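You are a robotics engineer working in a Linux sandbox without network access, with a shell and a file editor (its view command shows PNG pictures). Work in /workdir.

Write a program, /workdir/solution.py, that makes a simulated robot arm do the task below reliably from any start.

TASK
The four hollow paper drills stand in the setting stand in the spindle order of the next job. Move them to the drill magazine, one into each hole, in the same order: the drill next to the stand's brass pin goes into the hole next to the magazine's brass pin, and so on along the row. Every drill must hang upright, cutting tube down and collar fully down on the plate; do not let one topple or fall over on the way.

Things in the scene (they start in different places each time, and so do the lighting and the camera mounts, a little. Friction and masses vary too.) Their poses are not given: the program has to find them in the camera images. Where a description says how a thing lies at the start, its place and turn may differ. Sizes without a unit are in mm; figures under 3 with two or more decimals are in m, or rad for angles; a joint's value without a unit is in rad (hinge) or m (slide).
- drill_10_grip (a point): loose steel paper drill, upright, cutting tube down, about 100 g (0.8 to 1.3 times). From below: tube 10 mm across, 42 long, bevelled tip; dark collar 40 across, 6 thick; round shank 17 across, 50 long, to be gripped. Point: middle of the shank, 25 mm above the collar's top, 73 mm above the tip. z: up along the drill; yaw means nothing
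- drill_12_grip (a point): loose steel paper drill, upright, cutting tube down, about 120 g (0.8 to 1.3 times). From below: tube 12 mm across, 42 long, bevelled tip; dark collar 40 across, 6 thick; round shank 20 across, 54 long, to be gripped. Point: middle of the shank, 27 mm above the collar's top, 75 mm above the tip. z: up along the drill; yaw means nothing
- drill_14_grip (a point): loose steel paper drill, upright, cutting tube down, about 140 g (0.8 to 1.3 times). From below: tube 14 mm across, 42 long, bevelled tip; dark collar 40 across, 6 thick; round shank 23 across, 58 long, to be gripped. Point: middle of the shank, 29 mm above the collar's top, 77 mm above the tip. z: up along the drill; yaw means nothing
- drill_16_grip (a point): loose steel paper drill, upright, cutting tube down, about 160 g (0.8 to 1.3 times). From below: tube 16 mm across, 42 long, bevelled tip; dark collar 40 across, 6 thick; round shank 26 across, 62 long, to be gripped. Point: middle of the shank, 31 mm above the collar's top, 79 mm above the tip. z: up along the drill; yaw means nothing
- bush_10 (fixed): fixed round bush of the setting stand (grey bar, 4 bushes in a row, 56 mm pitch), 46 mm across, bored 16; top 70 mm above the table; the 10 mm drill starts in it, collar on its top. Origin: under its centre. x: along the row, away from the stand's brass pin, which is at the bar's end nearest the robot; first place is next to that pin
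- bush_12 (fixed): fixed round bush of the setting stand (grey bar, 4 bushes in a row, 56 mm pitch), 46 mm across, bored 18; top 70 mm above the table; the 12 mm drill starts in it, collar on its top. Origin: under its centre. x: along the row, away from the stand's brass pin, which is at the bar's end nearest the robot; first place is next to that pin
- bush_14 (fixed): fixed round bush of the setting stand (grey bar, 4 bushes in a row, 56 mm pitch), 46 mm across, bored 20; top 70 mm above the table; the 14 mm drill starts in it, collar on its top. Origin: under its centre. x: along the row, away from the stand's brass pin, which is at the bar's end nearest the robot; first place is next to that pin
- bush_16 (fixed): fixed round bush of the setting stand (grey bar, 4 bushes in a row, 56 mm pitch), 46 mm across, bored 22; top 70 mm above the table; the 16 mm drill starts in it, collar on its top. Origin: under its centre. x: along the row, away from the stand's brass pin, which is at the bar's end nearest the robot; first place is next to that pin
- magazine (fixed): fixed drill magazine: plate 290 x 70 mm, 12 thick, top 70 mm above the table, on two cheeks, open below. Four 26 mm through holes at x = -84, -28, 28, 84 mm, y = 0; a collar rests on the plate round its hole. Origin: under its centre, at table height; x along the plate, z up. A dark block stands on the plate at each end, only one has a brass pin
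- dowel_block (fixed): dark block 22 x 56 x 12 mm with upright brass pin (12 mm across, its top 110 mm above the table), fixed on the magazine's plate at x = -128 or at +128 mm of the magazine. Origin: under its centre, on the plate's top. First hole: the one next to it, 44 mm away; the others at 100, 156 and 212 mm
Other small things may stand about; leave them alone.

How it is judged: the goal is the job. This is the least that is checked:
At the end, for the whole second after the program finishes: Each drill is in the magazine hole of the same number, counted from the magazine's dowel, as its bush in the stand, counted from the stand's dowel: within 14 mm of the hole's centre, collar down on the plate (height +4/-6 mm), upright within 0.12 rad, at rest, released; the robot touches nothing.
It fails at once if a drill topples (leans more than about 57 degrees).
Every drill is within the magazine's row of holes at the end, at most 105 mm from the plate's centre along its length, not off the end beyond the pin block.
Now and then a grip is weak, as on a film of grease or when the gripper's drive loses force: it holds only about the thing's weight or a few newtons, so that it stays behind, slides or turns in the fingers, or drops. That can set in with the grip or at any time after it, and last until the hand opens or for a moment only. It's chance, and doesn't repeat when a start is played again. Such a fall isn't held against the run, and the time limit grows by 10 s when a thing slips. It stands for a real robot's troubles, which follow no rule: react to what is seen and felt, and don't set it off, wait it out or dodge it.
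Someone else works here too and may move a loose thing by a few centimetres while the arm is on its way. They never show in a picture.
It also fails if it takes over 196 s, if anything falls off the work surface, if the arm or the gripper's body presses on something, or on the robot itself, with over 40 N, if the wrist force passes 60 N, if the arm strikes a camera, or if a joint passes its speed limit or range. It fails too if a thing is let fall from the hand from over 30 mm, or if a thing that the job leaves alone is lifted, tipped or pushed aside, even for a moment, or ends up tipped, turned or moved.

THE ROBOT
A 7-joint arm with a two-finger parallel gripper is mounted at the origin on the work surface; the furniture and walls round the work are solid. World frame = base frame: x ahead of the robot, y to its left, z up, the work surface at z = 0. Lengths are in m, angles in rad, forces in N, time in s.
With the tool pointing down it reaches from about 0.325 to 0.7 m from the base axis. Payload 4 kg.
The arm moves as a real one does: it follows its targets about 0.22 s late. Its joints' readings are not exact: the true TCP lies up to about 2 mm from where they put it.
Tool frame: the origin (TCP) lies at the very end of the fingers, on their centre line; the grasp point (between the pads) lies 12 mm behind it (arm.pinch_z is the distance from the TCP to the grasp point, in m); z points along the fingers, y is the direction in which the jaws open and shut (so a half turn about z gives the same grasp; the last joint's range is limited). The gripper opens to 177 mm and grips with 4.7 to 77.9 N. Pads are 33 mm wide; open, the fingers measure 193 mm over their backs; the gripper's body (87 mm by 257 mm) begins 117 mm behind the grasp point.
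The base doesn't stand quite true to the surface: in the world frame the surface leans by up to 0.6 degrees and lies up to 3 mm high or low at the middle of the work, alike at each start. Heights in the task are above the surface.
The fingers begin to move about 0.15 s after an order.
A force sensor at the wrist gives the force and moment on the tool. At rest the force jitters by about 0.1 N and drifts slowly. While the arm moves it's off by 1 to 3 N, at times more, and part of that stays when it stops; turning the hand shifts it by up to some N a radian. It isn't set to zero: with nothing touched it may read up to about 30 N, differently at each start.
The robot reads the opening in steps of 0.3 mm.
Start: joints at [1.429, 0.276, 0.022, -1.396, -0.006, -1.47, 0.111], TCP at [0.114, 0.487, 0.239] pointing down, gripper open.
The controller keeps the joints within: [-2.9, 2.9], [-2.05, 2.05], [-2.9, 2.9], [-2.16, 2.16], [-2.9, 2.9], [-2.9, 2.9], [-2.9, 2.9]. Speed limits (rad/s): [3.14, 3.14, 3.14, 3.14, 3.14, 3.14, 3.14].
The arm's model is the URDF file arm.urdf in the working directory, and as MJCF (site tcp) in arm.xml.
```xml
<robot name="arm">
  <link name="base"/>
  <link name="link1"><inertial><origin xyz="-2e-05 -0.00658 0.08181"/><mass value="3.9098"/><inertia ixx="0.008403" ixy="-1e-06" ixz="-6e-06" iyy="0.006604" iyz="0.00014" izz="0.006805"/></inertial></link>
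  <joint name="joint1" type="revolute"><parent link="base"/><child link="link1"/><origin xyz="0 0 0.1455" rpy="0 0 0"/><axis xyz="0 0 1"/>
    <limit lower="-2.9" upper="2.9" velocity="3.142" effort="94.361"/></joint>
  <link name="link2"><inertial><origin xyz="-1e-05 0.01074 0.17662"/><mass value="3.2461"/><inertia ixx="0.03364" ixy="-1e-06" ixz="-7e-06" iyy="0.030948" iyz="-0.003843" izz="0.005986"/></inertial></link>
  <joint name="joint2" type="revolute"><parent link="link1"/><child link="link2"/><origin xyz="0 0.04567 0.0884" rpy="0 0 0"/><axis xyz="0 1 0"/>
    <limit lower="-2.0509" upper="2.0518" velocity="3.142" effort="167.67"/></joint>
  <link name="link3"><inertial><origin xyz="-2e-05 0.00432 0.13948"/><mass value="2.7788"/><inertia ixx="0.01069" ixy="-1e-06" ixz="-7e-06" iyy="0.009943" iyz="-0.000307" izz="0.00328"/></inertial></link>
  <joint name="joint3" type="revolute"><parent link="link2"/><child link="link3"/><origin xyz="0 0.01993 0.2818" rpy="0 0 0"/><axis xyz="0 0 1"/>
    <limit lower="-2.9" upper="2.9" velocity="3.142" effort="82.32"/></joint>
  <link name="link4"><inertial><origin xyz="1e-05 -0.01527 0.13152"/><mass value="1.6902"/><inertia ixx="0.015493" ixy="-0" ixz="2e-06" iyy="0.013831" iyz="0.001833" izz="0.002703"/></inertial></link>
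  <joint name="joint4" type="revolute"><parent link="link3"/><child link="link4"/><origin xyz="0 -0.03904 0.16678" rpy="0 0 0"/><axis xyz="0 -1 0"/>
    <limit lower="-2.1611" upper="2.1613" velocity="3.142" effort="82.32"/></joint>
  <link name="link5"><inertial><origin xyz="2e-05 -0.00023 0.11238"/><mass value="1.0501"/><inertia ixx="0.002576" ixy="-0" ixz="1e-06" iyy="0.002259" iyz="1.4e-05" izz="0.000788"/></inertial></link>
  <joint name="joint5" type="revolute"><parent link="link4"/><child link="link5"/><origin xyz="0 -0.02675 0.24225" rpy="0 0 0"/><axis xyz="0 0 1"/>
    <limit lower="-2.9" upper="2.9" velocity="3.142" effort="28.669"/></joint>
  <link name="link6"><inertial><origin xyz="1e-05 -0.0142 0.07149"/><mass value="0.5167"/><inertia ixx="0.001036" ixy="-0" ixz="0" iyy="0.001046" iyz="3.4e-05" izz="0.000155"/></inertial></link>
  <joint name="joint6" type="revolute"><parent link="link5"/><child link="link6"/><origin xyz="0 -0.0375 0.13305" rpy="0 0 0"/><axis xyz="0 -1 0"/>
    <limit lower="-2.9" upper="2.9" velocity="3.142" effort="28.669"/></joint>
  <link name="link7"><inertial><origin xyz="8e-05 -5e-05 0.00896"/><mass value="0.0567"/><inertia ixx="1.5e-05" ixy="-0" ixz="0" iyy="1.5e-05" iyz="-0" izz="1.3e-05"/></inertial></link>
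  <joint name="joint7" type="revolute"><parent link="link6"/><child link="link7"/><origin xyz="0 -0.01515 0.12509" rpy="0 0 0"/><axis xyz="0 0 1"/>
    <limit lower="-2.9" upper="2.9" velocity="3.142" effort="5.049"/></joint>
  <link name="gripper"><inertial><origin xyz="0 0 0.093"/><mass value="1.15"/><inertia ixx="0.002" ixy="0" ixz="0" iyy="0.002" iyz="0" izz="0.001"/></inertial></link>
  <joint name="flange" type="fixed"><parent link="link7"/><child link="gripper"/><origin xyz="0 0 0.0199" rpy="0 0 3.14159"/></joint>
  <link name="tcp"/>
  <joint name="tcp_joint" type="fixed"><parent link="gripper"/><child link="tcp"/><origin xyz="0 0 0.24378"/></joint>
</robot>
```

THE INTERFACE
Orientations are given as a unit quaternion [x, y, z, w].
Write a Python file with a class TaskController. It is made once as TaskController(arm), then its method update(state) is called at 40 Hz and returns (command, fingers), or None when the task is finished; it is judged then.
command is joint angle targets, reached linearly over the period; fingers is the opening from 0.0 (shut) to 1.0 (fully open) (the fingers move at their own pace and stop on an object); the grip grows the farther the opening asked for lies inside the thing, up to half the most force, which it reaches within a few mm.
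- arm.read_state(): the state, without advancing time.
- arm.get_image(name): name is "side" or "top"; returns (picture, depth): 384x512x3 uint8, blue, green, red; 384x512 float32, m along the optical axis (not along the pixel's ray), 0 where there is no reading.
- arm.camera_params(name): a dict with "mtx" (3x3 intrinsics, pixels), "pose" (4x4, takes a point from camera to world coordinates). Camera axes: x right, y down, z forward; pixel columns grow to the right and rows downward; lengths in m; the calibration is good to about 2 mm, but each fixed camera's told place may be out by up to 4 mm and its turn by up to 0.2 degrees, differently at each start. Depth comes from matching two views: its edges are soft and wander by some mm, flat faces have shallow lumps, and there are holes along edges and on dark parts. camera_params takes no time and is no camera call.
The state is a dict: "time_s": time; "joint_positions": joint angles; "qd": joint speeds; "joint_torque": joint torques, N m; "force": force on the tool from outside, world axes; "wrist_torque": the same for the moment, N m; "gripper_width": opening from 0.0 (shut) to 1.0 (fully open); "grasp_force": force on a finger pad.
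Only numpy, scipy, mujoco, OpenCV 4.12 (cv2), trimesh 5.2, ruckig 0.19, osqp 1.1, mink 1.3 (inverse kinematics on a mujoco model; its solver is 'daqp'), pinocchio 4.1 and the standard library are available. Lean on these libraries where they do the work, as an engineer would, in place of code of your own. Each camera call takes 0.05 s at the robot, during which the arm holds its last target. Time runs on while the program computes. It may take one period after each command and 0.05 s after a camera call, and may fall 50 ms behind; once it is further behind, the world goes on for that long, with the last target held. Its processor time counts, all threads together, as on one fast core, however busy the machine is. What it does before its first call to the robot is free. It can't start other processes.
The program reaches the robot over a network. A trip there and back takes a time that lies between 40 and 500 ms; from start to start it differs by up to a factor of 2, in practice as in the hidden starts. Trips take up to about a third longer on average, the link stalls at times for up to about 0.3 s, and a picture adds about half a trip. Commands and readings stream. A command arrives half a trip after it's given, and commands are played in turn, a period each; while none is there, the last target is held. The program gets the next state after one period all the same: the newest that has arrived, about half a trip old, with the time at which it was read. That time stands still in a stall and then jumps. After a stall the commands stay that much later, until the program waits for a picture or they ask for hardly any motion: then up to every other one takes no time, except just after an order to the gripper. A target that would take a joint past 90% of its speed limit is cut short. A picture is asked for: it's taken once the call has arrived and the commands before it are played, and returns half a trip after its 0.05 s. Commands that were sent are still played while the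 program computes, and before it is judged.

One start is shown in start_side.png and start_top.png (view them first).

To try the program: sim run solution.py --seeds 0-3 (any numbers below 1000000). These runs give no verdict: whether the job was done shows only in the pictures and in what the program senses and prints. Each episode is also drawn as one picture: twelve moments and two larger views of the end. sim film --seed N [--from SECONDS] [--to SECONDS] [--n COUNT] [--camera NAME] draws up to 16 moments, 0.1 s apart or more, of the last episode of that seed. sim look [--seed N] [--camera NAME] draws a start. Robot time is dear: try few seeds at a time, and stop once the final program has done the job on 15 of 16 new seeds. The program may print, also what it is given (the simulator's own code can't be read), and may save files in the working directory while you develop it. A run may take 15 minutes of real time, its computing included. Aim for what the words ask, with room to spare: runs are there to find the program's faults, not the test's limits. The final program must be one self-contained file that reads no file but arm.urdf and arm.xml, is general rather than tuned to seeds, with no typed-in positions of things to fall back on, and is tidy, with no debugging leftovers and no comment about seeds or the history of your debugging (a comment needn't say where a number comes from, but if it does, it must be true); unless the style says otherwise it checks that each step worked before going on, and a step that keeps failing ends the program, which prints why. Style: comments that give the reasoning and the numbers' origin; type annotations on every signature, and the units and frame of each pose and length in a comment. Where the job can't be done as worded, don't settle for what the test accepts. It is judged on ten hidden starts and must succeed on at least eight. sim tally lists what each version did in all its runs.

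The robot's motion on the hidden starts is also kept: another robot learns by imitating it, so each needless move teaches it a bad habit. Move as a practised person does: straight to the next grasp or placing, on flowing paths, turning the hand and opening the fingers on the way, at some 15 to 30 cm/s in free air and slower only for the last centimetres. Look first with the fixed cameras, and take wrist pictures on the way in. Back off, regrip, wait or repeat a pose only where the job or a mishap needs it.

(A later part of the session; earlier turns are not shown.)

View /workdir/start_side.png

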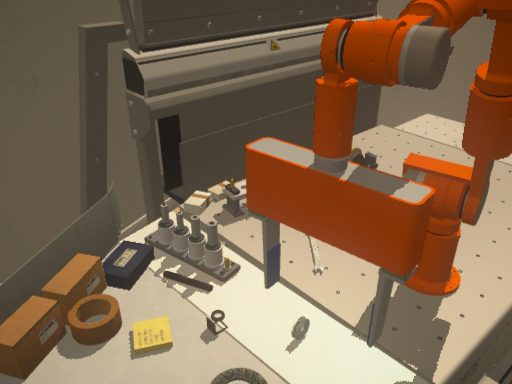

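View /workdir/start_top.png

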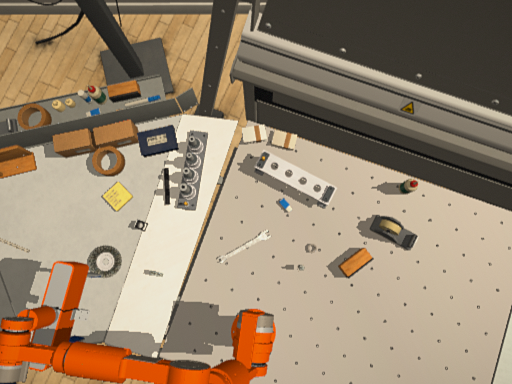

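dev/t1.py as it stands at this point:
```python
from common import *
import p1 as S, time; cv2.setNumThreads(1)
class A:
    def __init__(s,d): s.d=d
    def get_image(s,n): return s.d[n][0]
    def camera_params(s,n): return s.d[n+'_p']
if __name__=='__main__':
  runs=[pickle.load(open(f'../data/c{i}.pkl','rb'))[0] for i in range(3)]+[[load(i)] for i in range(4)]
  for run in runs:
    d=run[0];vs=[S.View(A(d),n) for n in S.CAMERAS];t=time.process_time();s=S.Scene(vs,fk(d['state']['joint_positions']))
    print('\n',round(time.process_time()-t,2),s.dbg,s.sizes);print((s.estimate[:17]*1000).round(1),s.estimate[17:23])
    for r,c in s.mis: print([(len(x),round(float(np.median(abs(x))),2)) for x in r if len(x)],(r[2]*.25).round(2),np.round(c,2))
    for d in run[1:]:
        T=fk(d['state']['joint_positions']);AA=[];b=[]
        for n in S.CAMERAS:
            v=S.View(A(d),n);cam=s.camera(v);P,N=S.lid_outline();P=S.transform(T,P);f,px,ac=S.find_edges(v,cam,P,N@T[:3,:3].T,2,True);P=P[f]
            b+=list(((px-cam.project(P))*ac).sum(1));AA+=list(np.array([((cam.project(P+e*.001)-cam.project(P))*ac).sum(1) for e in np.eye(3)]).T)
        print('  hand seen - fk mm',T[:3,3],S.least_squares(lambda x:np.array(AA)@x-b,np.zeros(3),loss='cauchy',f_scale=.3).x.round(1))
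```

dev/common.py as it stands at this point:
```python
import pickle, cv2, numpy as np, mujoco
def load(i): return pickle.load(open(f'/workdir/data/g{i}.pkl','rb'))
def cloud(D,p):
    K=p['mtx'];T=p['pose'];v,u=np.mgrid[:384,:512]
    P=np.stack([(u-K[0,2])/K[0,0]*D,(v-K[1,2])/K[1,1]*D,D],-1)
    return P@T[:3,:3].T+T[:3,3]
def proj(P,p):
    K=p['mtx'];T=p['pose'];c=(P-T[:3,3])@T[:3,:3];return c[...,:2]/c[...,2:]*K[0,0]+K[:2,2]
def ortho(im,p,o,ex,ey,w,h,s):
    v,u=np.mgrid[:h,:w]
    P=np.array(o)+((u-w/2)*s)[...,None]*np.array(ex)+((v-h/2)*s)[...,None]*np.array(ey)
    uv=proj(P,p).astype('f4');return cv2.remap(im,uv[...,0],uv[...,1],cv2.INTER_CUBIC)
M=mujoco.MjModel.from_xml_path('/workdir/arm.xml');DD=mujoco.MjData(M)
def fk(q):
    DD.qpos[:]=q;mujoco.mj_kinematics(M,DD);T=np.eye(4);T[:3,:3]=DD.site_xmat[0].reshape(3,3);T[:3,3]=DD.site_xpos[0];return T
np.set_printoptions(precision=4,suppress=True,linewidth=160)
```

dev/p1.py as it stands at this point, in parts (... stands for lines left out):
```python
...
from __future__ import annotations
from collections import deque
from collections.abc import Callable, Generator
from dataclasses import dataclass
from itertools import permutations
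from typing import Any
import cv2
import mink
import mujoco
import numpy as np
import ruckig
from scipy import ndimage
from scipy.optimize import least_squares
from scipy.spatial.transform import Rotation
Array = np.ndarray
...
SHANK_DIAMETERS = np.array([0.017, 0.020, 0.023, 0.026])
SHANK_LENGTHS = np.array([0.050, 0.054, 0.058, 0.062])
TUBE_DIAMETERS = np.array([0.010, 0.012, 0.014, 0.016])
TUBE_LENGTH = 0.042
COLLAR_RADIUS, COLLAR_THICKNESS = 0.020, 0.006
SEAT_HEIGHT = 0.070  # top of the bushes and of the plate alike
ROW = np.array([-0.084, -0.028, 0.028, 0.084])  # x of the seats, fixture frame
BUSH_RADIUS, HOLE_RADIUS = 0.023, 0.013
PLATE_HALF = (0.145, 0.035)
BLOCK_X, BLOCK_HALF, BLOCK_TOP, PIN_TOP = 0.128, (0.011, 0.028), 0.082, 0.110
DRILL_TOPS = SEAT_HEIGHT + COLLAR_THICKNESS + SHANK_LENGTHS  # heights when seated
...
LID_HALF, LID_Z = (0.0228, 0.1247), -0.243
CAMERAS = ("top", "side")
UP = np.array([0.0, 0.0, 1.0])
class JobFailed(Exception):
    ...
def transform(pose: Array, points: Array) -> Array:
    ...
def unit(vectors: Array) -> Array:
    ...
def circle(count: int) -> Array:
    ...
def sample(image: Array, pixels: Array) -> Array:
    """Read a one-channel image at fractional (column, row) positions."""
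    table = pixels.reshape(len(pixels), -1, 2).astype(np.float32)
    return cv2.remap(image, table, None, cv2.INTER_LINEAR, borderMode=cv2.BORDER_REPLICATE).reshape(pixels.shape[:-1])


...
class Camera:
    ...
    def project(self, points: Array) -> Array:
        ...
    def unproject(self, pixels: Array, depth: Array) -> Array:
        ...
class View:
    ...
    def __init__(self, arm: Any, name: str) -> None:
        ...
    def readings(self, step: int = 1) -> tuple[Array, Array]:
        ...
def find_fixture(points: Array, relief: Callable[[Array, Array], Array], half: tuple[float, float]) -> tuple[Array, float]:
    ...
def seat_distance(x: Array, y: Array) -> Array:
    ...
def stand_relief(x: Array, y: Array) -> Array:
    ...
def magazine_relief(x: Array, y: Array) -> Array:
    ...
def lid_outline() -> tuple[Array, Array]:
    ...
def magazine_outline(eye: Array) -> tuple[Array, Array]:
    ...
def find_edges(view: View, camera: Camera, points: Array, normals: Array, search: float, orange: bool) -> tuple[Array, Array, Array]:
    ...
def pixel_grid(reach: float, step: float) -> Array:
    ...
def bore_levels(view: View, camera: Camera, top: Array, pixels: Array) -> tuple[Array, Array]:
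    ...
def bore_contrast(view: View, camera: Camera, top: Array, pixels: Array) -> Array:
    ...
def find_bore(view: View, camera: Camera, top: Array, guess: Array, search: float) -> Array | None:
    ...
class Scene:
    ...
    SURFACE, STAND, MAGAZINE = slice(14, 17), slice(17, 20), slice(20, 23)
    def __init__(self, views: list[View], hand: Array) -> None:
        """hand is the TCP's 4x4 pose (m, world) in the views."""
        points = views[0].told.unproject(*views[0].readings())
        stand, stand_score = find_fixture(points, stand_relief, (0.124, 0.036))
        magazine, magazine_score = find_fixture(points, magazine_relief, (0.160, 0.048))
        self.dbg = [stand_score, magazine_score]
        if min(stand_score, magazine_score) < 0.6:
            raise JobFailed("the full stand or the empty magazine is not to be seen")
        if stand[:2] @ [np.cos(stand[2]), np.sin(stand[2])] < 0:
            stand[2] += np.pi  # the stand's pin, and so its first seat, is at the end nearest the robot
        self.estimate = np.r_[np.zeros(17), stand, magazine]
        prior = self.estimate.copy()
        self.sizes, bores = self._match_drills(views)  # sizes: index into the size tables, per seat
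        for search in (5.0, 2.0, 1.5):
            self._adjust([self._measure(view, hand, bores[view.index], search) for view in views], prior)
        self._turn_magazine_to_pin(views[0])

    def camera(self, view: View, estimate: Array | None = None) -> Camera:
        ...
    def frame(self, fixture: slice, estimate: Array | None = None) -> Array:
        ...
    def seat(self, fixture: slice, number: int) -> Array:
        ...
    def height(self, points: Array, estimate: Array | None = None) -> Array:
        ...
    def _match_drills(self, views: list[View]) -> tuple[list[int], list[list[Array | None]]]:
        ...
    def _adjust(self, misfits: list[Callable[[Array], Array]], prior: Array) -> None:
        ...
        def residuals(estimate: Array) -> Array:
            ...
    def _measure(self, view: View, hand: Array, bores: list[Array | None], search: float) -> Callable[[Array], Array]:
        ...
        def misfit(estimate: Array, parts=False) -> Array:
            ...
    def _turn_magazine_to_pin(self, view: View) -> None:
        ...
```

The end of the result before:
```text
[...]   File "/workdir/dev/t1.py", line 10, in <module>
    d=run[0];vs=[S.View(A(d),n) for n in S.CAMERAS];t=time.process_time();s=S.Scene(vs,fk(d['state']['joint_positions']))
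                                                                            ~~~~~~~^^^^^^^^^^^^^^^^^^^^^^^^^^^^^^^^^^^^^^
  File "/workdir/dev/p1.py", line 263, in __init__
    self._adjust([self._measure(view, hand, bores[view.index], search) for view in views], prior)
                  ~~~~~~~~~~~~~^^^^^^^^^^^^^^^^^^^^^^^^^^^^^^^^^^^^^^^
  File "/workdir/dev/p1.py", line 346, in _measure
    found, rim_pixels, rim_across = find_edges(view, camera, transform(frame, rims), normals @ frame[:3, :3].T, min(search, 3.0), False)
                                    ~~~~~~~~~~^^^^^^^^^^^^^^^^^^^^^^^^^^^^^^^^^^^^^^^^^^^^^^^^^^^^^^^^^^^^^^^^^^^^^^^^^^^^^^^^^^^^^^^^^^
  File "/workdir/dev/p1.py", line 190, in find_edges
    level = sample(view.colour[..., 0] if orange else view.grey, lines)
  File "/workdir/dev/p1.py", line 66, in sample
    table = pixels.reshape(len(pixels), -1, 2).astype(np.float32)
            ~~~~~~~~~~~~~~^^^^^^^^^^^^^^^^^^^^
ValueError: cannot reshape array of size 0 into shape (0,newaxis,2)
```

```bash
cd /workdir/dev; grep -q "pixels.size == 0" p1.py || sed -i 's/^    table = pixels.reshape(len(pixels)/    if pixels.size == 0:\n        return np.zeros(pixels.shape[:-1])\n&/' p1.py; OMP_NUM_THREADS=1 python t1.py
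```

```text

 0.77 [0.7508686361971708, 0.9060881199686761, array([0.5385, 0.0258], dtype=float32)] [3, 1, 2, 0]
[-3.3 -0.9 -0.3 -0.4  1.6  1.2  1.4 -1.   0.4  2.6 -2.7 -2.1 -3.  -1.9  1.8  6.6 -3.8] [ 0.4493  0.3032 -0.0939  0.5584 -0.2452  1.4844]
[(41, 0.37), (92, 0.22), (8, 0.14), (563, 0.33)] [-0.03  0.02 -0.03 -0.2  -0.04 -0.04  0.02 -0.27] [0 1 2 3]
[(49, 0.36), (8, 0.53), (476, 0.2)] [ 0.24  0.07  0.03 -0.29 -0.12  0.14  0.29  0.02] [0 1 2 3]
  hand seen - fk mm [0.4201 0.2997 0.19  ] [-0.6 -0.1 -0.4]
  hand seen - fk mm [0.62   0.2002 0.19  ] [-1.   1.3 -0.1]
  hand seen - fk mm [ 0.5001 -0.15    0.17  ] [-0.8  1.3 -0.2]
  hand seen - fk mm [0.4    0.0503 0.13  ] [-1.   0.4 -0.9]

 0.76 [0.7694533248671449, 0.9134362199946863, array([0.5429, 0.0171], dtype=float32)] [0, 3, 1, 2]
[ 0.5  0.6 -0.6 -0.1  0.7 -1.7 -0.8  0.6 -1.1 -1.9 -0.2 -1.6 -0.9  1.4  4.2  7.  -4.2] [ 0.471   0.2553 -0.3475  0.5176 -0.1778 -1.4748]
[(41, 0.38), (90, 0.27), (8, 0.12), (604, 0.31)] [-0.03  0.01 -0.11  0.01  0.17  0.14 -0.03 -0.03] [0 1 2 3]
[(41, 0.26), (8, 0.27), (514, 0.18)] [-0.02 -0.03  0.09 -0.06 -0.23 -0.11  0.02  0.08] [0 1 2 3]
  hand seen - fk mm [0.4201 0.2998 0.19  ] [-0.3  0.2  0.3]
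  hand seen - fk mm [0.6199 0.2004 0.1899] [-0.5  1.8  1.3]
  hand seen - fk mm [ 0.5  -0.15  0.17] [-0.1  1.1  0.8]
  hand seen - fk mm [0.4    0.0502 0.13  ] [-0.2  0.9 -0.1]

 0.67 [0.7744580014701659, 0.8867537145890885, array([0.0784, 0.5887], dtype=float32)] [1, 3, 0, 2]
[ 0.2  0.8 -1.  -0.2  0.1 -1.   1.5  0.3  3.4 -3.8  1.3 -2.1 -0.7  0.5  2.7  5.9 -2.6] [ 0.5061  0.2532 -0.1038  0.5356 -0.1175  1.5518]
[(38, 0.29), (91, 0.39), (8, 0.47), (552, 0.32)] [-0.12  0.19  0.05  0.14  0.11 -0.11 -0.07 -0.42] [0 1 2 3]
[(46, 0.23), (8, 0.49), (503, 0.2)] [ 0.12 -0.01 -0.32  0.17  0.12 -0.25 -0.11 -0.06] [0 1 2 3]
  hand seen - fk mm [0.4201 0.3    0.19  ] [-1.5 -1.   0.1]
  hand seen - fk mm [0.6201 0.1999 0.19  ] [-1.3  0.4  1. ]
  hand seen - fk mm [ 0.5    -0.1501  0.17  ] [-2.  -0.   0.6]
  hand seen - fk mm [0.4    0.0501 0.13  ] [-2.  -0.4 -0.1]

 0.69 [0.7444058079457461, 0.916893383045756, array([0.5634, 0.0368], dtype=float32)] [3, 2, 0, 1]
[-1.9 -0.3 -1.4 -0.1  1.5  0.3  0.9  0.5 -0.4  1.4 -2.5 -3.1 -1.9  1.7  2.8  5.3 -3.4] [ 0.434   0.2586 -0.4429  0.5125 -0.2477  1.2708]
[(43, 0.28), (92, 0.34), (8, 0.5), (620, 0.33)] [-0.04  0.13  0.12 -0.18 -0.07  0.16 -0.14 -0.1 ] [0 1 2 3]
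[(46, 0.3), (8, 0.23), (491, 0.18)] [-0.09  0.05  0.11 -0.01  0.   -0.21  0.02 -0.07] [0 1 2 3]

 0.63 [0.7785727797991827, 0.9103893333258886, array([0.0243, 0.5648], dtype=float32)] [1, 3, 0, 2]
[ 0.3  1.7 -0.9  1.2  0.2 -1.2  1.8  0.5 -0.6 -2.8  0.4 -0.8 -0.8  1.4  2.6  2.5 -1.2] [ 0.5789  0.199  -0.1852  0.5696 -0.1691  4.648 ]
[(42, 0.2), (86, 0.36), (8, 0.25), (505, 0.33)] [-0.04 -0.15 -0.27  0.04  0.07  0.07  0.04  0.05] [0 1 2 3]
[(48, 0.21), (8, 0.41), (374, 0.21)] [ 0.38  0.03  0.04 -0.22 -0.14  0.06 -0.07 -0.26] [0 1 2 3]

 0.65 [0.76854751296934, 0.9098726200596419, array([0.6206, 0.0491], dtype=float32)] [0, 2, 1, 3]
[ 0.9 -1.1 -0.5 -2.  -0.2 -1.6  1.5 -0.2  1.9 -1.1  0.6 -1.8 -0.8 -1.1  2.1  6.5 -3.1] [ 0.5178  0.2521 -0.0227  0.4663 -0.1331 -1.4984]
[(41, 0.32), (92, 0.32), (8, 0.17), (606, 0.33)] [-0.02 -0.   -0.05 -0.1   0.06  0.14  0.04 -0.01] [0 1 2 3]
[(50, 0.23), (8, 0.23), (527, 0.2)] [ 0.05 -0.05 -0.06  0.09  0.06 -0.07 -0.07  0.06] [0 1 2 3]

 0.65 [0.7138423760831935, 0.8854063283299856, array([0.6075, 0.0165], dtype=float32)] [3, 0, 1, 2]
[-1.6 -0.1 -1.9 -0.4  1.   0.4  0.9 -1.2 -1.9  0.6 -2.1 -0.8 -2.5  1.4  4.1  7.  -3.5] [ 0.5312  0.2087 -0.4077  0.4494 -0.1264  1.4797]
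[(39, 0.33), (92, 0.17), (8, 0.1), (592, 0.34)] [ 0.02  0.02 -0.03 -0.02 -0.15 -0.09 -0.01  0.08] [0 1 2 3]
[(52, 0.17), (8, 0.35), (511, 0.2)] [ 0.06 -0.01 -0.   -0.11 -0.18  0.06  0.35 -0.46] [0 1 2 3]
```

```bash
cd /workdir/dev; sed -i 's/magazine_score) < 0.6/magazine_score) < 0.5/' p1.py; cat p1.py p2.py wrap.py > try.py; cat > show.py <<'E'
from common import *
import sys
log,pics=pickle.load(open(f'/workdir/data/{sys.argv[1]}.pkl','rb'));a,b,k=float(sys.argv[2]),float(sys.argv[3]),int(sys.argv[4])
for i,(st,q,f,tag) in enumerate(log):
    if i%k==0 and a<=st['time_s']<=b: print(i,round(st['time_s'],2),tag,(fk(q)[:3,3]*1000).round(1),(fk(st['joint_positions'])[:3,3]*1000).round(1),(st['force']-log[0][0]['force']).round(1),round(f*177,1),round(st['gripper_width']*177,1),round(st['grasp_force'],1))
E
cd ..; sim run dev/try.py --seeds 0-1; python dev/show.py r147991 3 14 4
```

```text
seed 0: ran (44.73 s, 0.38 s of it while the program computed)
  peaks (forces smoothed over 0.04 s; joint_speed as a share of its limit): {'wrist_N': 5.57, 'joint_speed': 0.24}
  printed:
    [3, 2, 0, 1] [-1.8000e-03 -3.0000e-04 -1.3000e-03 -2.0000e-04  1.5000e-03  3.0000e-04
      9.0000e-04  5.0000e-04 -5.0000e-04  1.4000e-03 -2.4000e-03 -3.1000e-03
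     -1.9000e-03  1.7000e-03  2.7000e-03  5.1000e-03 -3.4000e-03  4.3400e-01
      2.5850e-01 -4.4310e-01  5.1250e-01 -2.4780e-01  1.2708e+00]
    log r147991
seed 1: ran (44.08 s, 0.44 s of it while the program computed)
  peaks (forces smoothed over 0.04 s; joint_speed as a share of its limit): {'wrist_N': 8.43, 'joint_speed': 0.21}
  printed:
    [0, 2, 1, 3] [ 9.0000e-04 -1.2000e-03 -5.0000e-04 -1.9000e-03 -3.0000e-04 -1.6000e-03
      1.6000e-03 -2.0000e-04  2.0000e-03 -1.1000e-03  5.0000e-04 -1.7000e-03
     -9.0000e-04 -1.0000e-03  2.4000e-03  6.5000e-03 -3.2000e-03  5.1790e-01
      2.5210e-01 -2.3000e-02  4.6640e-01 -1.3310e-01 -1.4983e+00]
    log r373425
seed 0 drawn, picture: /workdir/pics/film_11_0.png
seed 1 drawn, picture: /workdir/pics/film_11_1.png
2 run
76 3.04 go_follow [357.8 294.2 131. ] [305.7 336.6 229.3] [ 0.1 -0.4  2.2] 40.0 40.0 0.0
80 3.14 go_follow [357.9 294.2 116.4] [322.2 323.9 216.6] [ 0.3 -0.5  0.7] 40.0 40.0 0.0
84 3.24 go_follow [357.9 294.2 108.1] [337.4 311.8 199.1] [ 1.3 -1.3  0.7] 40.0 40.0 0.0
88 3.35 go_follow [357.9 294.2 102.2] [349.3 301.9 177.7] [ 0.5 -2.6  0.3] 40.0 40.0 0.0
92 3.44 go_follow [357.9 294.2  97.3] [354.7 297.8 158.8] [ 0.2 -0.2  0.6] 40.0 40.0 0.0
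96 3.54 go_follow [357.9 294.2  94.7] [358.2 294.2 140. ] [ 1.  -1.2 -2.1] 40.0 40.0 0.0
100 3.65 go_follow [357.9 294.2  94.4] [359.3 293.1 124.5] [-0.2 -0.5 -1.1] 40.0 40.0 0.0
104 3.75 go_follow [357.9 294.2  95. ] [359.5 293.  114.3] [ 0.3 -0.4 -0.9] 40.0 40.0 0.0
108 3.83 close_until [357.9 294.2  95.1] [359.2 293.4 108. ] [ 0.9 -0.7 -0.2] 25.0 40.0 0.0
112 3.94 close_until [357.9 294.2  95.1] [358.6 293.7 100.8] [-0.2 -0.1 -1.1] 25.0 40.0 0.0
116 4.04 close_until [357.9 294.2  95.1] [358.3 293.9  97.3] [ 0.3 -0.2 -0.1] 25.0 40.0 0.0
120 4.15 close_until [357.9 294.2  95.1] [358.1 294.2  95.8] [ 0.2 -0.3 -0.2] 25.0 40.0 0.0
124 4.25 close_until [357.9 294.2  95.1] [358.  294.3  95.4] [ 0.5 -0.4  0. ] 25.0 40.0 0.0
128 4.35 close_until [357.9 294.2  95.1] [357.9 294.3  95.2] [ 0.4 -0.7 -0.2] 25.0 33.3 0.0
132 4.43 close_until [357.9 294.2  95.1] [357.9 294.4  95.2] [ 0.5  0.2 -0.3] 25.0 26.5 0.2
136 4.53 carry_follow [357.9 294.2  95.8] [357.8 294.5  95.2] [ 0.3 -0.4  0.1] 25.0 25.4 19.8
140 4.65 carry_follow [357.9 294.2 101.1] [357.8 294.5  95.2] [ 0.4 -0.4  0.4] 25.0 25.4 20.7
144 4.75 carry_follow [357.9 294.2 113.9] [357.8 294.5  95.2] [ 0.3 -0.7  0.7] 25.0 25.4 20.7
148 4.83 carry_follow [357.9 294.2 133.1] [357.8 294.5  95.2] [ 0.1 -0.6  0.6] 25.0 25.4 20.7
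152 4.94 carry_follow [357.9 294.2 154.6] [357.9 294.5  95.2] [ 0.3 -0.6  0.9] 25.0 25.4 20.7
156 5.04 carry_follow [357.9 293.9 176.3] [357.4 294.1  95.2] [ 1.2 -0.1  0.1] 25.0 25.4 20.7
160 5.14 carry_follow [358.8 290.  197.1] [356.2 293.3  99.4] [-0.  -0.1 -4.5] 25.0 25.4 20.8
164 5.25 carry_follow [361.1 278.9 213.5] [356.3 293.3 113.1] [ 0.4 -2.  -1.7] 25.0 25.4 20.7
168 5.35 carry_follow [365.  260.1 222.4] [356.4 293.3 130.2] [ 0.5 -0.5 -0.8] 25.0 25.4 20.7
172 5.44 carry_follow [370.3 234.5 224.9] [356.7 293.5 148.2] [-0.1 -0.5 -1.1] 25.0 25.4 20.7
176 5.55 carry_follow [376.2 206.2 225. ] [356.6 293.1 170.5] [0.4 0.3 0.1] 25.0 25.4 20.7
180 5.62 carry_follow [382.1 177.9 225. ] [357.  290.7 185.4] [-0.3  0.8 -1.1] 25.0 25.4 20.7
184 5.73 carry_follow [388.  149.5 225. ] [359.3 280.5 203.2] [ 1.  -0.2  0.8] 25.0 25.4 20.7
188 5.85 carry_follow [393.9 121.2 225. ] [363.8 261.  215.5] [-0.1 -0.6 -2. ] 25.0 25.4 20.7
192 5.93 carry_follow [399.8  92.8 225. ] [369.6 243.5 221.2] [1.8 0.9 0.4] 25.0 25.4 20.7
196 6.03 carry_follow [405.7  64.4 225. ] [375.5 217.3 223.7] [ 0.7 -0.4 -0.9] 25.0 25.4 20.7
200 6.14 carry_follow [411.6  36.1 225. ] [382.1 187.4 224.7] [-0.5  0.  -0.8] 25.0 25.4 20.7
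204 6.24 carry_follow [417.5   7.7 225. ] [388.  159.2 225.1] [-0.9 -0.6 -1.1] 25.0 25.4 20.7
208 6.34 carry_follow [423.4 -20.6 225. ] [393.9 130.8 225.2] [-0.5 -1.  -0.9] 25.0 25.4 20.7
212 6.44 carry_follow [429.3 -49.  225. ] [399.9 102.5 225.3] [-0.4 -0.4 -2.3] 25.0 25.4 20.7
216 6.54 carry_follow [435.3 -77.4 225. ] [405.7  74.1 225.3] [-0.7 -1.5 -1.4] 25.0 25.4 20.7
220 6.65 carry_follow [ 441.2 -105.7  225. ] [410.3  42.9 225. ] [ 1.2 -1.1 -2. ] 25.0 25.4 20.7
224 6.75 carry_follow [ 447.1 -134.1  225. ] [415.9  14.6 225.1] [ 0.4 -0.9 -1.2] 25.0 25.4 20.7
228 6.85 carry_follow [ 453.  -162.4  225. ] [422.5 -13.5 225.2] [ 1.7 -0.7 -0.1] 25.0 25.4 20.7
232 6.95 carry_follow [ 458.9 -190.8  225. ] [428.8 -41.8 225.3] [-0.2 -0.5 -0.7] 25.0 25.4 20.7
236 7.05 carry_follow [ 464.8 -219.2  225. ] [434.8 -70.3 225.3] [ 0.3 -1.3 -0.6] 25.0 25.4 20.7
240 7.14 carry_follow [ 470.7 -247.5  225. ] [440.2 -96.5 225.4] [-0.1  0.2  0.3] 25.0 25.4 20.7
244 7.24 carry_follow [ 476.5 -275.5  224.7] [ 446.  -125.1  225.5] [ 0.6  0.2 -2.6] 25.0 25.4 20.7
248 7.34 carry_follow [ 481.6 -299.7  221.1] [ 451.7 -154.   225.6] [ 1.8 -1.3 -1.1] 25.0 25.4 20.7
252 7.44 carry_follow [ 485.1 -316.6  210.6] [ 457.6 -182.3  225.7] [-0.6  1.1 -2. ] 25.0 25.4 20.7
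256 7.55 carry_follow [ 487.  -325.7  193.6] [ 464.1 -213.   225.8] [ 1.2  0.  -1.6] 25.0 25.4 20.7
260 7.64 carry_follow [ 487.5 -328.3  174.2] [ 469.6 -238.8  225.8] [-0.  -1.1 -1.7] 25.0 25.4 20.7
264 7.74 carry_follow [ 487.5 -328.4  156.6] [ 475.5 -266.1  224.7] [ 0.1 -0.2 -0.7] 25.0 25.4 20.7
268 7.83 carry_follow [ 487.5 -328.4  145.1] [ 479.4 -289.   220.7] [ 1.  -0.1 -0.4] 25.0 25.4 20.7
272 7.94 carry_follow [ 487.5 -328.4  139.8] [ 481.2 -308.5  210.2] [-0.6 -0.6  0.2] 25.0 25.4 20.7
276 8.05 carry_follow [ 487.5 -328.4  136.7] [ 485.8 -320.9  195.2] [ 1.3 -1.3 -1.9] 25.0 25.4 20.7
280 8.15 carry_follow [ 487.5 -328.4  133.7] [ 487.5 -325.9  178.5] [-0.6 -1.6 -1.8] 25.0 25.4 20.7
284 8.25 carry_follow [ 487.5 -328.4  130.8] [ 487.9 -327.7  163. ] [ 0.5 -1.4 -1.9] 25.0 25.4 20.7
288 8.35 carry_follow [ 487.5 -328.4  127.8] [ 488.  -328.3  151.6] [-0.3 -1.6 -1.4] 25.0 25.4 20.7
292 8.45 carry_follow [ 487.5 -328.4  124.8] [ 488.  -328.3  144.1] [-0.2 -0.5 -1.3] 25.0 25.4 20.7
296 8.54 carry_follow [ 487.5 -328.4  121.8] [ 488.2 -328.1  139.5] [ 0.4 -0.3 -1.7] 25.0 25.4 20.7
300 8.65 carry_follow [ 487.5 -328.4  118.8] [ 488.5 -327.3  135.2] [ 0.2 -1.6 -1.8] 25.0 25.4 20.7
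304 8.74 carry_follow [ 487.5 -328.4  115.8] [ 488.9 -326.6  132. ] [ 0.9 -0.2 -1.2] 25.0 25.4 20.7
308 8.83 carry_follow [ 487.5 -328.4  112.8] [ 488.4 -327.2  129. ] [ 0.1 -0.4 -1.7] 25.0 25.4 20.7
312 8.95 carry_follow [ 487.5 -328.4  109.8] [ 488.1 -327.6  125.3] [-0.8 -1.  -1.5] 25.0 25.4 20.7
316 9.03 carry_follow [ 487.5 -328.4  106.8] [ 487.9 -327.8  123. ] [-0.  -0.9 -1.1] 25.0 25.4 20.7
320 9.15 carry_follow [ 487.5 -328.4  103.8] [ 487.7 -328.2  119.2] [ 0.5 -0.5 -1.2] 25.0 25.4 20.7
324 9.25 carry_follow [ 487.5 -328.4  100.8] [ 487.6 -328.3  116.2] [ 0.2 -0.6 -1.1] 25.0 25.4 20.7
328 9.35 carry_follow [ 487.5 -328.4   97.8] [ 487.5 -328.4  113.2] [ 0.9 -0.5 -1.6] 25.0 25.4 20.7
332 9.44 carry_follow [ 487.5 -328.4   94.8] [ 487.5 -328.4  110.5] [-0.2 -0.3 -0.8] 25.0 25.4 20.7
336 9.55 carry_follow [ 487.5 -328.4   92.2] [ 487.5 -328.4  107.2] [ 0.4 -0.6 -1.6] 25.0 25.4 20.7
340 9.65 carry_follow [ 487.5 -328.4   91.3] [ 487.6 -328.4  104.2] [ 0.5 -1.3 -1.1] 25.0 25.4 20.7
344 9.73 seat_until [ 487.5 -328.4   91.2] [ 487.5 -328.4  101.8] [ 0.4 -0.7 -1.7] 25.0 25.4 20.7
348 9.85 seat_until [ 487.5 -328.4   91.2] [ 487.5 -328.4   98.7] [ 0.5 -0.5 -0.8] 25.0 25.4 20.7
352 9.95 seat_until [ 487.5 -328.4   91.2] [ 487.5 -328.4   95.9] [ 0.1 -0.5 -1.3] 25.0 25.4 20.7
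356 10.05 seat_until [ 487.5 -328.4   91.2] [ 487.5 -328.3   93.6] [-0.  -0.1 -1.8] 25.0 25.4 20.7
360 10.15 seat_until [ 487.5 -328.4   91.2] [ 487.5 -328.3   92.2] [ 0.6 -0.  -1.5] 25.0 25.4 20.7
364 10.24 seat_until [ 487.5 -328.4   91.2] [ 487.5 -328.4   91.7] [ 0.3 -0.4 -1.2] 25.0 25.4 20.7
368 10.35 seat_until [ 487.5 -328.4   91.2] [ 487.6 -328.4   91.4] [ 0.5 -0.8 -1.4] 25.0 25.4 20.7
372 10.43 seat_until [ 487.5 -328.4   91.2] [ 487.5 -328.4   91.3] [ 0.4 -0.7 -1.2] 25.0 25.4 20.7
376 10.55 open_until [ 487.5 -328.4   91.2] [ 487.6 -328.4   91.4] [ 0.5 -0.4 -1. ] 36.0 25.4 20.7
380 10.63 open_until [ 487.5 -328.4   91.2] [ 487.5 -328.4   91.3] [ 0.5 -0.6 -0.8] 36.0 25.4 20.7
384 10.75 open_until [ 487.5 -328.4   91.2] [ 487.5 -328.4   91.3] [ 0.  -0.3 -0.7] 36.0 25.4 20.7
388 10.85 open_until [ 487.5 -328.4   91.2] [ 487.5 -328.4   91.4] [ 0.3 -0.4 -0.7] 36.0 25.4 20.7
392 10.95 open_until [ 487.5 -328.4   91.2] [ 487.5 -328.4   91.4] [ 0.3 -0.5 -0.1] 36.0 26.2 0.0
396 11.04 go_follow [ 487.5 -328.4   91.6] [ 487.6 -328.5   91.4] [ 0.4 -0.5 -0.1] 37.0 34.1 0.0
400 11.14 go_follow [ 487.5 -328.4   95.5] [ 487.6 -328.4   91.4] [-0.  -0.7 -0. ] 37.0 35.7 0.0
404 11.24 go_follow [ 487.5 -328.4  106.7] [ 487.6 -328.5   91.4] [ 0.3 -0.5 -0.4] 37.0 36.0 0.0
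408 11.35 go_follow [ 487.5 -328.4  124.9] [ 487.6 -328.4   91.3] [ 0.1 -0.6 -0.3] 37.0 36.0 0.0
412 11.45 go_follow [ 487.3 -326.9  146.1] [ 487.6 -328.4   91.3] [-0.  -0.5 -0.2] 37.0 36.5 0.0
416 11.55 go_follow [ 486.4 -319.6  165.5] [ 487.5 -328.4   91.3] [ 0.8 -0.7 -0.2] 37.0 37.0 0.0
420 11.65 go_follow [ 484.4 -304.6  178.7] [ 485.  -326.8   93.6] [ 0.3 -0.4 -0.8] 37.0 37.0 0.0
424 11.75 go_follow [ 481.4 -281.9  184.2] [ 485.8 -327.3  105.2] [ 0.5 -1.7 -0.6] 37.0 37.0 0.0
428 11.85 go_follow [ 477.7 -254.3  185. ] [ 487.  -327.9  122.2] [-0.  -1.5  0.3] 37.0 37.0 0.0
432 11.95 go_follow [ 474.  -225.7  185. ] [ 485.8 -326.9  140.9] [ 2.3 -1.6 -0.6] 37.0 37.0 0.0
436 12.04 go_follow [ 470.2 -197.1  185. ] [ 483.7 -322.2  157. ] [-0.7 -2.4  0. ] 37.0 37.0 0.0
440 12.15 go_follow [ 466.4 -168.5  185. ] [ 484.3 -306.7  172.9] [ 2.1 -2.1  1. ] 37.0 37.0 0.0
444 12.24 go_follow [ 462.6 -139.9  185. ] [ 482.8 -286.9  180.3] [ 0.8 -0.4  0.2] 37.0 37.0 0.0
448 12.35 go_follow [ 458.9 -111.3  185. ] [ 478.5 -258.5  184.1] [ 1.1  0.1 -0.4] 37.0 37.0 0.0
452 12.44 go_follow [455.1 -82.7 185. ] [ 475.7 -233.4  185.5] [-1.1  0.1  0.9] 37.0 37.0 0.0
456 12.55 go_follow [451.3 -54.1 185. ] [ 472.1 -202.5  186.2] [0.  0.6 1. ] 37.0 37.0 0.0
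460 12.64 go_follow [447.5 -25.5 185. ] [ 469.2 -175.5  186.4] [-0.4 -0.   0.4] 37.0 37.0 0.0
464 12.74 go_follow [443.7   3.1 185. ] [ 465.6 -146.4  186.5] [-0.1 -1.2  0.8] 37.0 37.0 0.0
468 12.85 go_follow [440.   31.7 185. ] [ 461.5 -115.3  186.6] [-0.7 -0.5  0.2] 37.0 37.0 0.0
472 12.93 go_follow [436.2  60.3 185. ] [458.4 -91.4 186.6] [ 0.4 -1.  -0.3] 37.0 37.0 0.0
476 13.05 go_follow [432.4  88.9 185. ] [454.  -58.  186.6] [ 0.4 -1.3  0.3] 37.0 37.0 0.0
480 13.15 go_follow [428.6 117.5 185. ] [450.2 -29.3 186.6] [ 1.3 -1.  -0.3] 37.0 37.0 0.0
484 13.24 go_follow [424.9 146.1 185. ] [446.8  -3.  186.6] [ 0.  -0.3 -0.9] 37.0 37.0 0.0
488 13.33 go_follow [421.1 174.7 185. ] [443.3  23.2 186.5] [ 0.6 -0.6 -0.2] 37.0 37.0 0.0
492 13.44 go_follow [417.3 203.2 185. ] [439.2  54.2 186.5] [-0.5  0.6  0.8] 37.0 37.0 0.0
496 13.53 go_follow [413.8 230.1 183.5] [435.2  80.2 186.5] [-0.1  1.1 -1.3] 37.0 37.0 0.0
500 13.64 go_follow [411.  250.9 176.6] [429.2 110.3 186.4] [-1.  -0.4 -0.9] 37.0 37.0 0.0
504 13.73 go_follow [409.3 264.  162.4] [425.9 136.4 186.6] [-0.4 -0.3  0.3] 37.0 37.0 0.0
508 13.84 go_follow [408.6 269.4 144.2] [422.3 167.4 186.8] [-0.6 -1.2  0.5] 37.0 37.0 0.0
512 13.95 go_follow [408.5 270.2 126.6] [418.4 197.9 186.4] [-1.4 -0.6  1. ] 37.0 37.0 0.0
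```

View /workdir/pics/film_11_0.png

```bash
cd /workdir/dev; cat > plot.py <<'E'
from common import *
import sys
out=[]
for name in sys.argv[1:]:
    log,pics=pickle.load(open(f'/workdir/data/{name}.pkl','rb'))
    t=np.array([l[0]['time_s'] for l in log]);P=np.array([fk(l[0]['joint_positions'])[:3,3] for l in log]);F=np.array([l[0]['force'] for l in log]);F-=F[0]
    im=np.full((420,1900,3),255,'u1');x=t/t[-1]*1880+10
    def ln(y,c): cv2.polylines(im,[np.c_[x,y].astype('i4')],False,c,1,cv2.LINE_AA)
    for s in range(0,int(t[-1]),2): cv2.putText(im,str(s),(int(s/t[-1]*1880+10),415),0,.4,0)
    for v in range(-10,31,10): ln(t*0+350-v*5,(220,220,220))
    ln(250-P[:,2]*1000,(0,0,0));ln(200-np.array([l[0]['grasp_force'] for l in log])*3,(200,0,200));ln(250-np.array([l[0]['gripper_width'] for l in log])*177*2,(0,160,200))
    for k,c in enumerate(((150,150,255),(100,220,100),(255,0,0))): ln(350-F[:,k]*5,c)
    cv2.putText(im,name,(10,60),0,.6,0);out.append(im)
cv2.imwrite('/workdir/pics/plot.png',np.vstack(out))
E
python plot.py r147991 r373425; python show.py r147991 3 50 16 | grep -E "seat|open"; python show.py r373425 3 50 16 | grep -E "seat|open"
```

View /workdir/pics/plot.png

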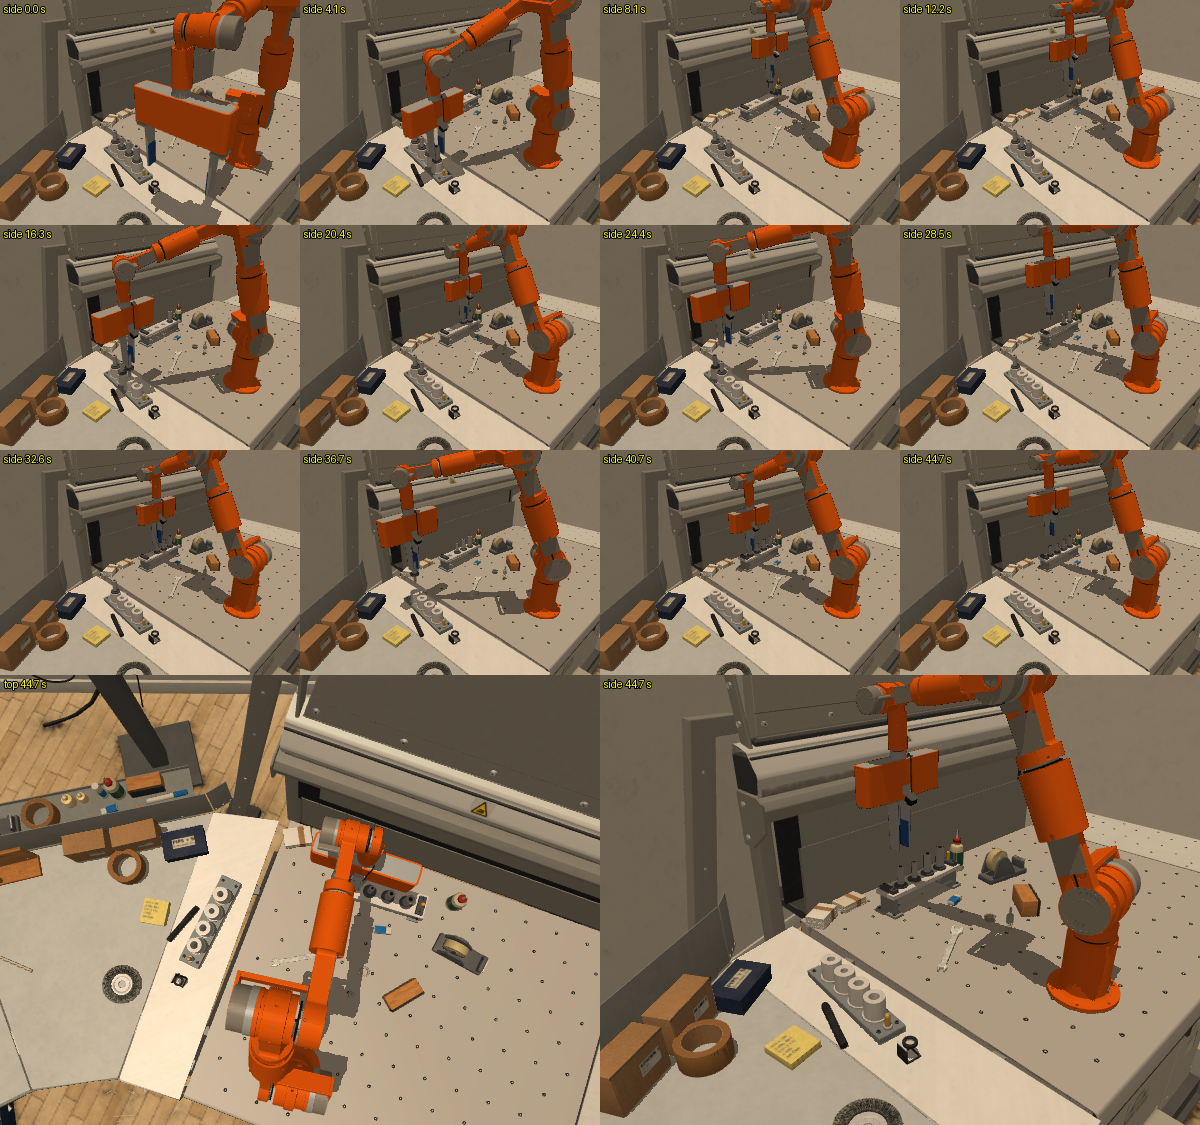

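```text
352 9.95 seat_until [ 487.5 -328.4   91.2] [ 487.5 -328.4   95.9] [ 0.1 -0.5 -1.3] 25.0 25.4 20.7
368 10.35 seat_until [ 487.5 -328.4   91.2] [ 487.6 -328.4   91.4] [ 0.5 -0.8 -1.4] 25.0 25.4 20.7
384 10.75 open_until [ 487.5 -328.4   91.2] [ 487.5 -328.4   91.3] [ 0.  -0.3 -0.7] 36.0 25.4 20.7
768 20.35 seat_until [ 504.1 -274.9   91.6] [ 504.1 -274.9  102.5] [ 0.1 -0.7 -1.4] 22.0 22.4 20.4
784 20.75 seat_until [ 504.1 -274.9   91.6] [ 504.  -274.9   92.6] [ 0.2 -0.4 -1.4] 22.0 22.4 20.4
800 21.15 open_until [ 504.1 -274.9   91.6] [ 504.  -274.9   91.9] [ 0.1 -0.3  0.2] 33.0 22.4 20.4
816 21.54 open_until [ 504.1 -274.9   91.6] [ 504.  -274.9   91.8] [-0.  -0.4  2.3] 33.0 22.7 5.9
1184 30.75 seat_until [ 520.6 -221.4   91.9] [ 520.6 -221.4  101.9] [-0.5  0.  -0.7] 16.0 16.5 19.5
1200 31.14 seat_until [ 520.6 -221.4   91.9] [ 520.6 -221.4   92.8] [ 0.3 -0.4 -0.7] 16.0 16.5 19.5
1216 31.55 open_until [ 520.6 -221.4   91.9] [ 520.5 -221.4   92.4] [ 0.4 -0.6  2.5] 27.0 16.5 19.6
1568 40.35 seat_until [ 537.2 -167.9   92.2] [ 537.1 -167.9   93.4] [ 0.5 -0.5 -1.7] 19.0 19.5 20.0
1584 40.75 seat_until [ 537.2 -167.9   92.2] [ 537.1 -167.9   92.9] [ 0.1 -0.3  2.8] 19.0 19.5 20.1
1600 41.14 open_until [ 537.2 -167.9   92.2] [ 537.1 -167.9   92.8] [-0.3  0.5  5.7] 30.0 19.5 20.1
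352 10.25 seat_until [ 472.3 -217.3   91.5] [ 472.4 -217.1  101.7] [-0.3  0.2 -1.8] 25.0 25.4 20.7
368 10.64 seat_until [ 472.3 -217.3   91.5] [ 472.3 -217.3   93. ] [-0.2  0.6  2.1] 25.0 25.4 20.7
384 11.01 open_until [ 472.3 -217.3   91.5] [ 472.3 -217.3   92.9] [-1.5  1.8  7.8] 36.0 25.4 20.7
400 11.43 open_until [ 472.3 -217.3   91.5] [ 472.3 -217.3   92.9] [-1.2  2.   8. ] 36.0 25.4 20.7
752 20.24 seat_until [ 468.3 -161.4   91.8] [ 468.3 -161.5  100.1] [-0.6  0.4 -1.4] 19.0 19.5 20.0
768 20.64 seat_until [ 468.3 -161.4   91.8] [ 468.1 -161.4   93.2] [-0.3  0.5  4.9] 19.0 19.5 20.1
784 21.04 open_until [ 468.3 -161.4   91.8] [ 468.1 -161.5   93.2] [-1.6  1.1  8.8] 30.0 19.5 20.1
1136 29.84 seat_until [ 464.2 -105.6   92.2] [ 464.2 -105.5   97.5] [-0.1  0.  -1.5] 22.0 22.4 20.4
1152 30.25 seat_until [ 464.2 -105.6   92.2] [ 464.1 -105.6   93.5] [-1.1  1.   6.9] 22.0 22.4 20.4
1168 30.64 open_until [ 464.2 -105.6   92.2] [ 464.1 -105.6   93.5] [-1.4  1.   7.9] 33.0 22.4 20.4
1504 39.03 seat_until [460.1 -49.7  92.5] [460.1 -49.7  96.7] [-0.9  1.  -0.7] 16.0 16.5 19.5
1520 39.44 seat_until [460.1 -49.7  92.5] [460.  -49.8  93.7] [-0.6  0.9  6.7] 16.0 16.5 19.6
1536 39.84 open_until [460.1 -49.7  92.5] [460.  -49.8  93.7] [-0.8  1.1  7.4] 27.0 16.5 19.6
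```

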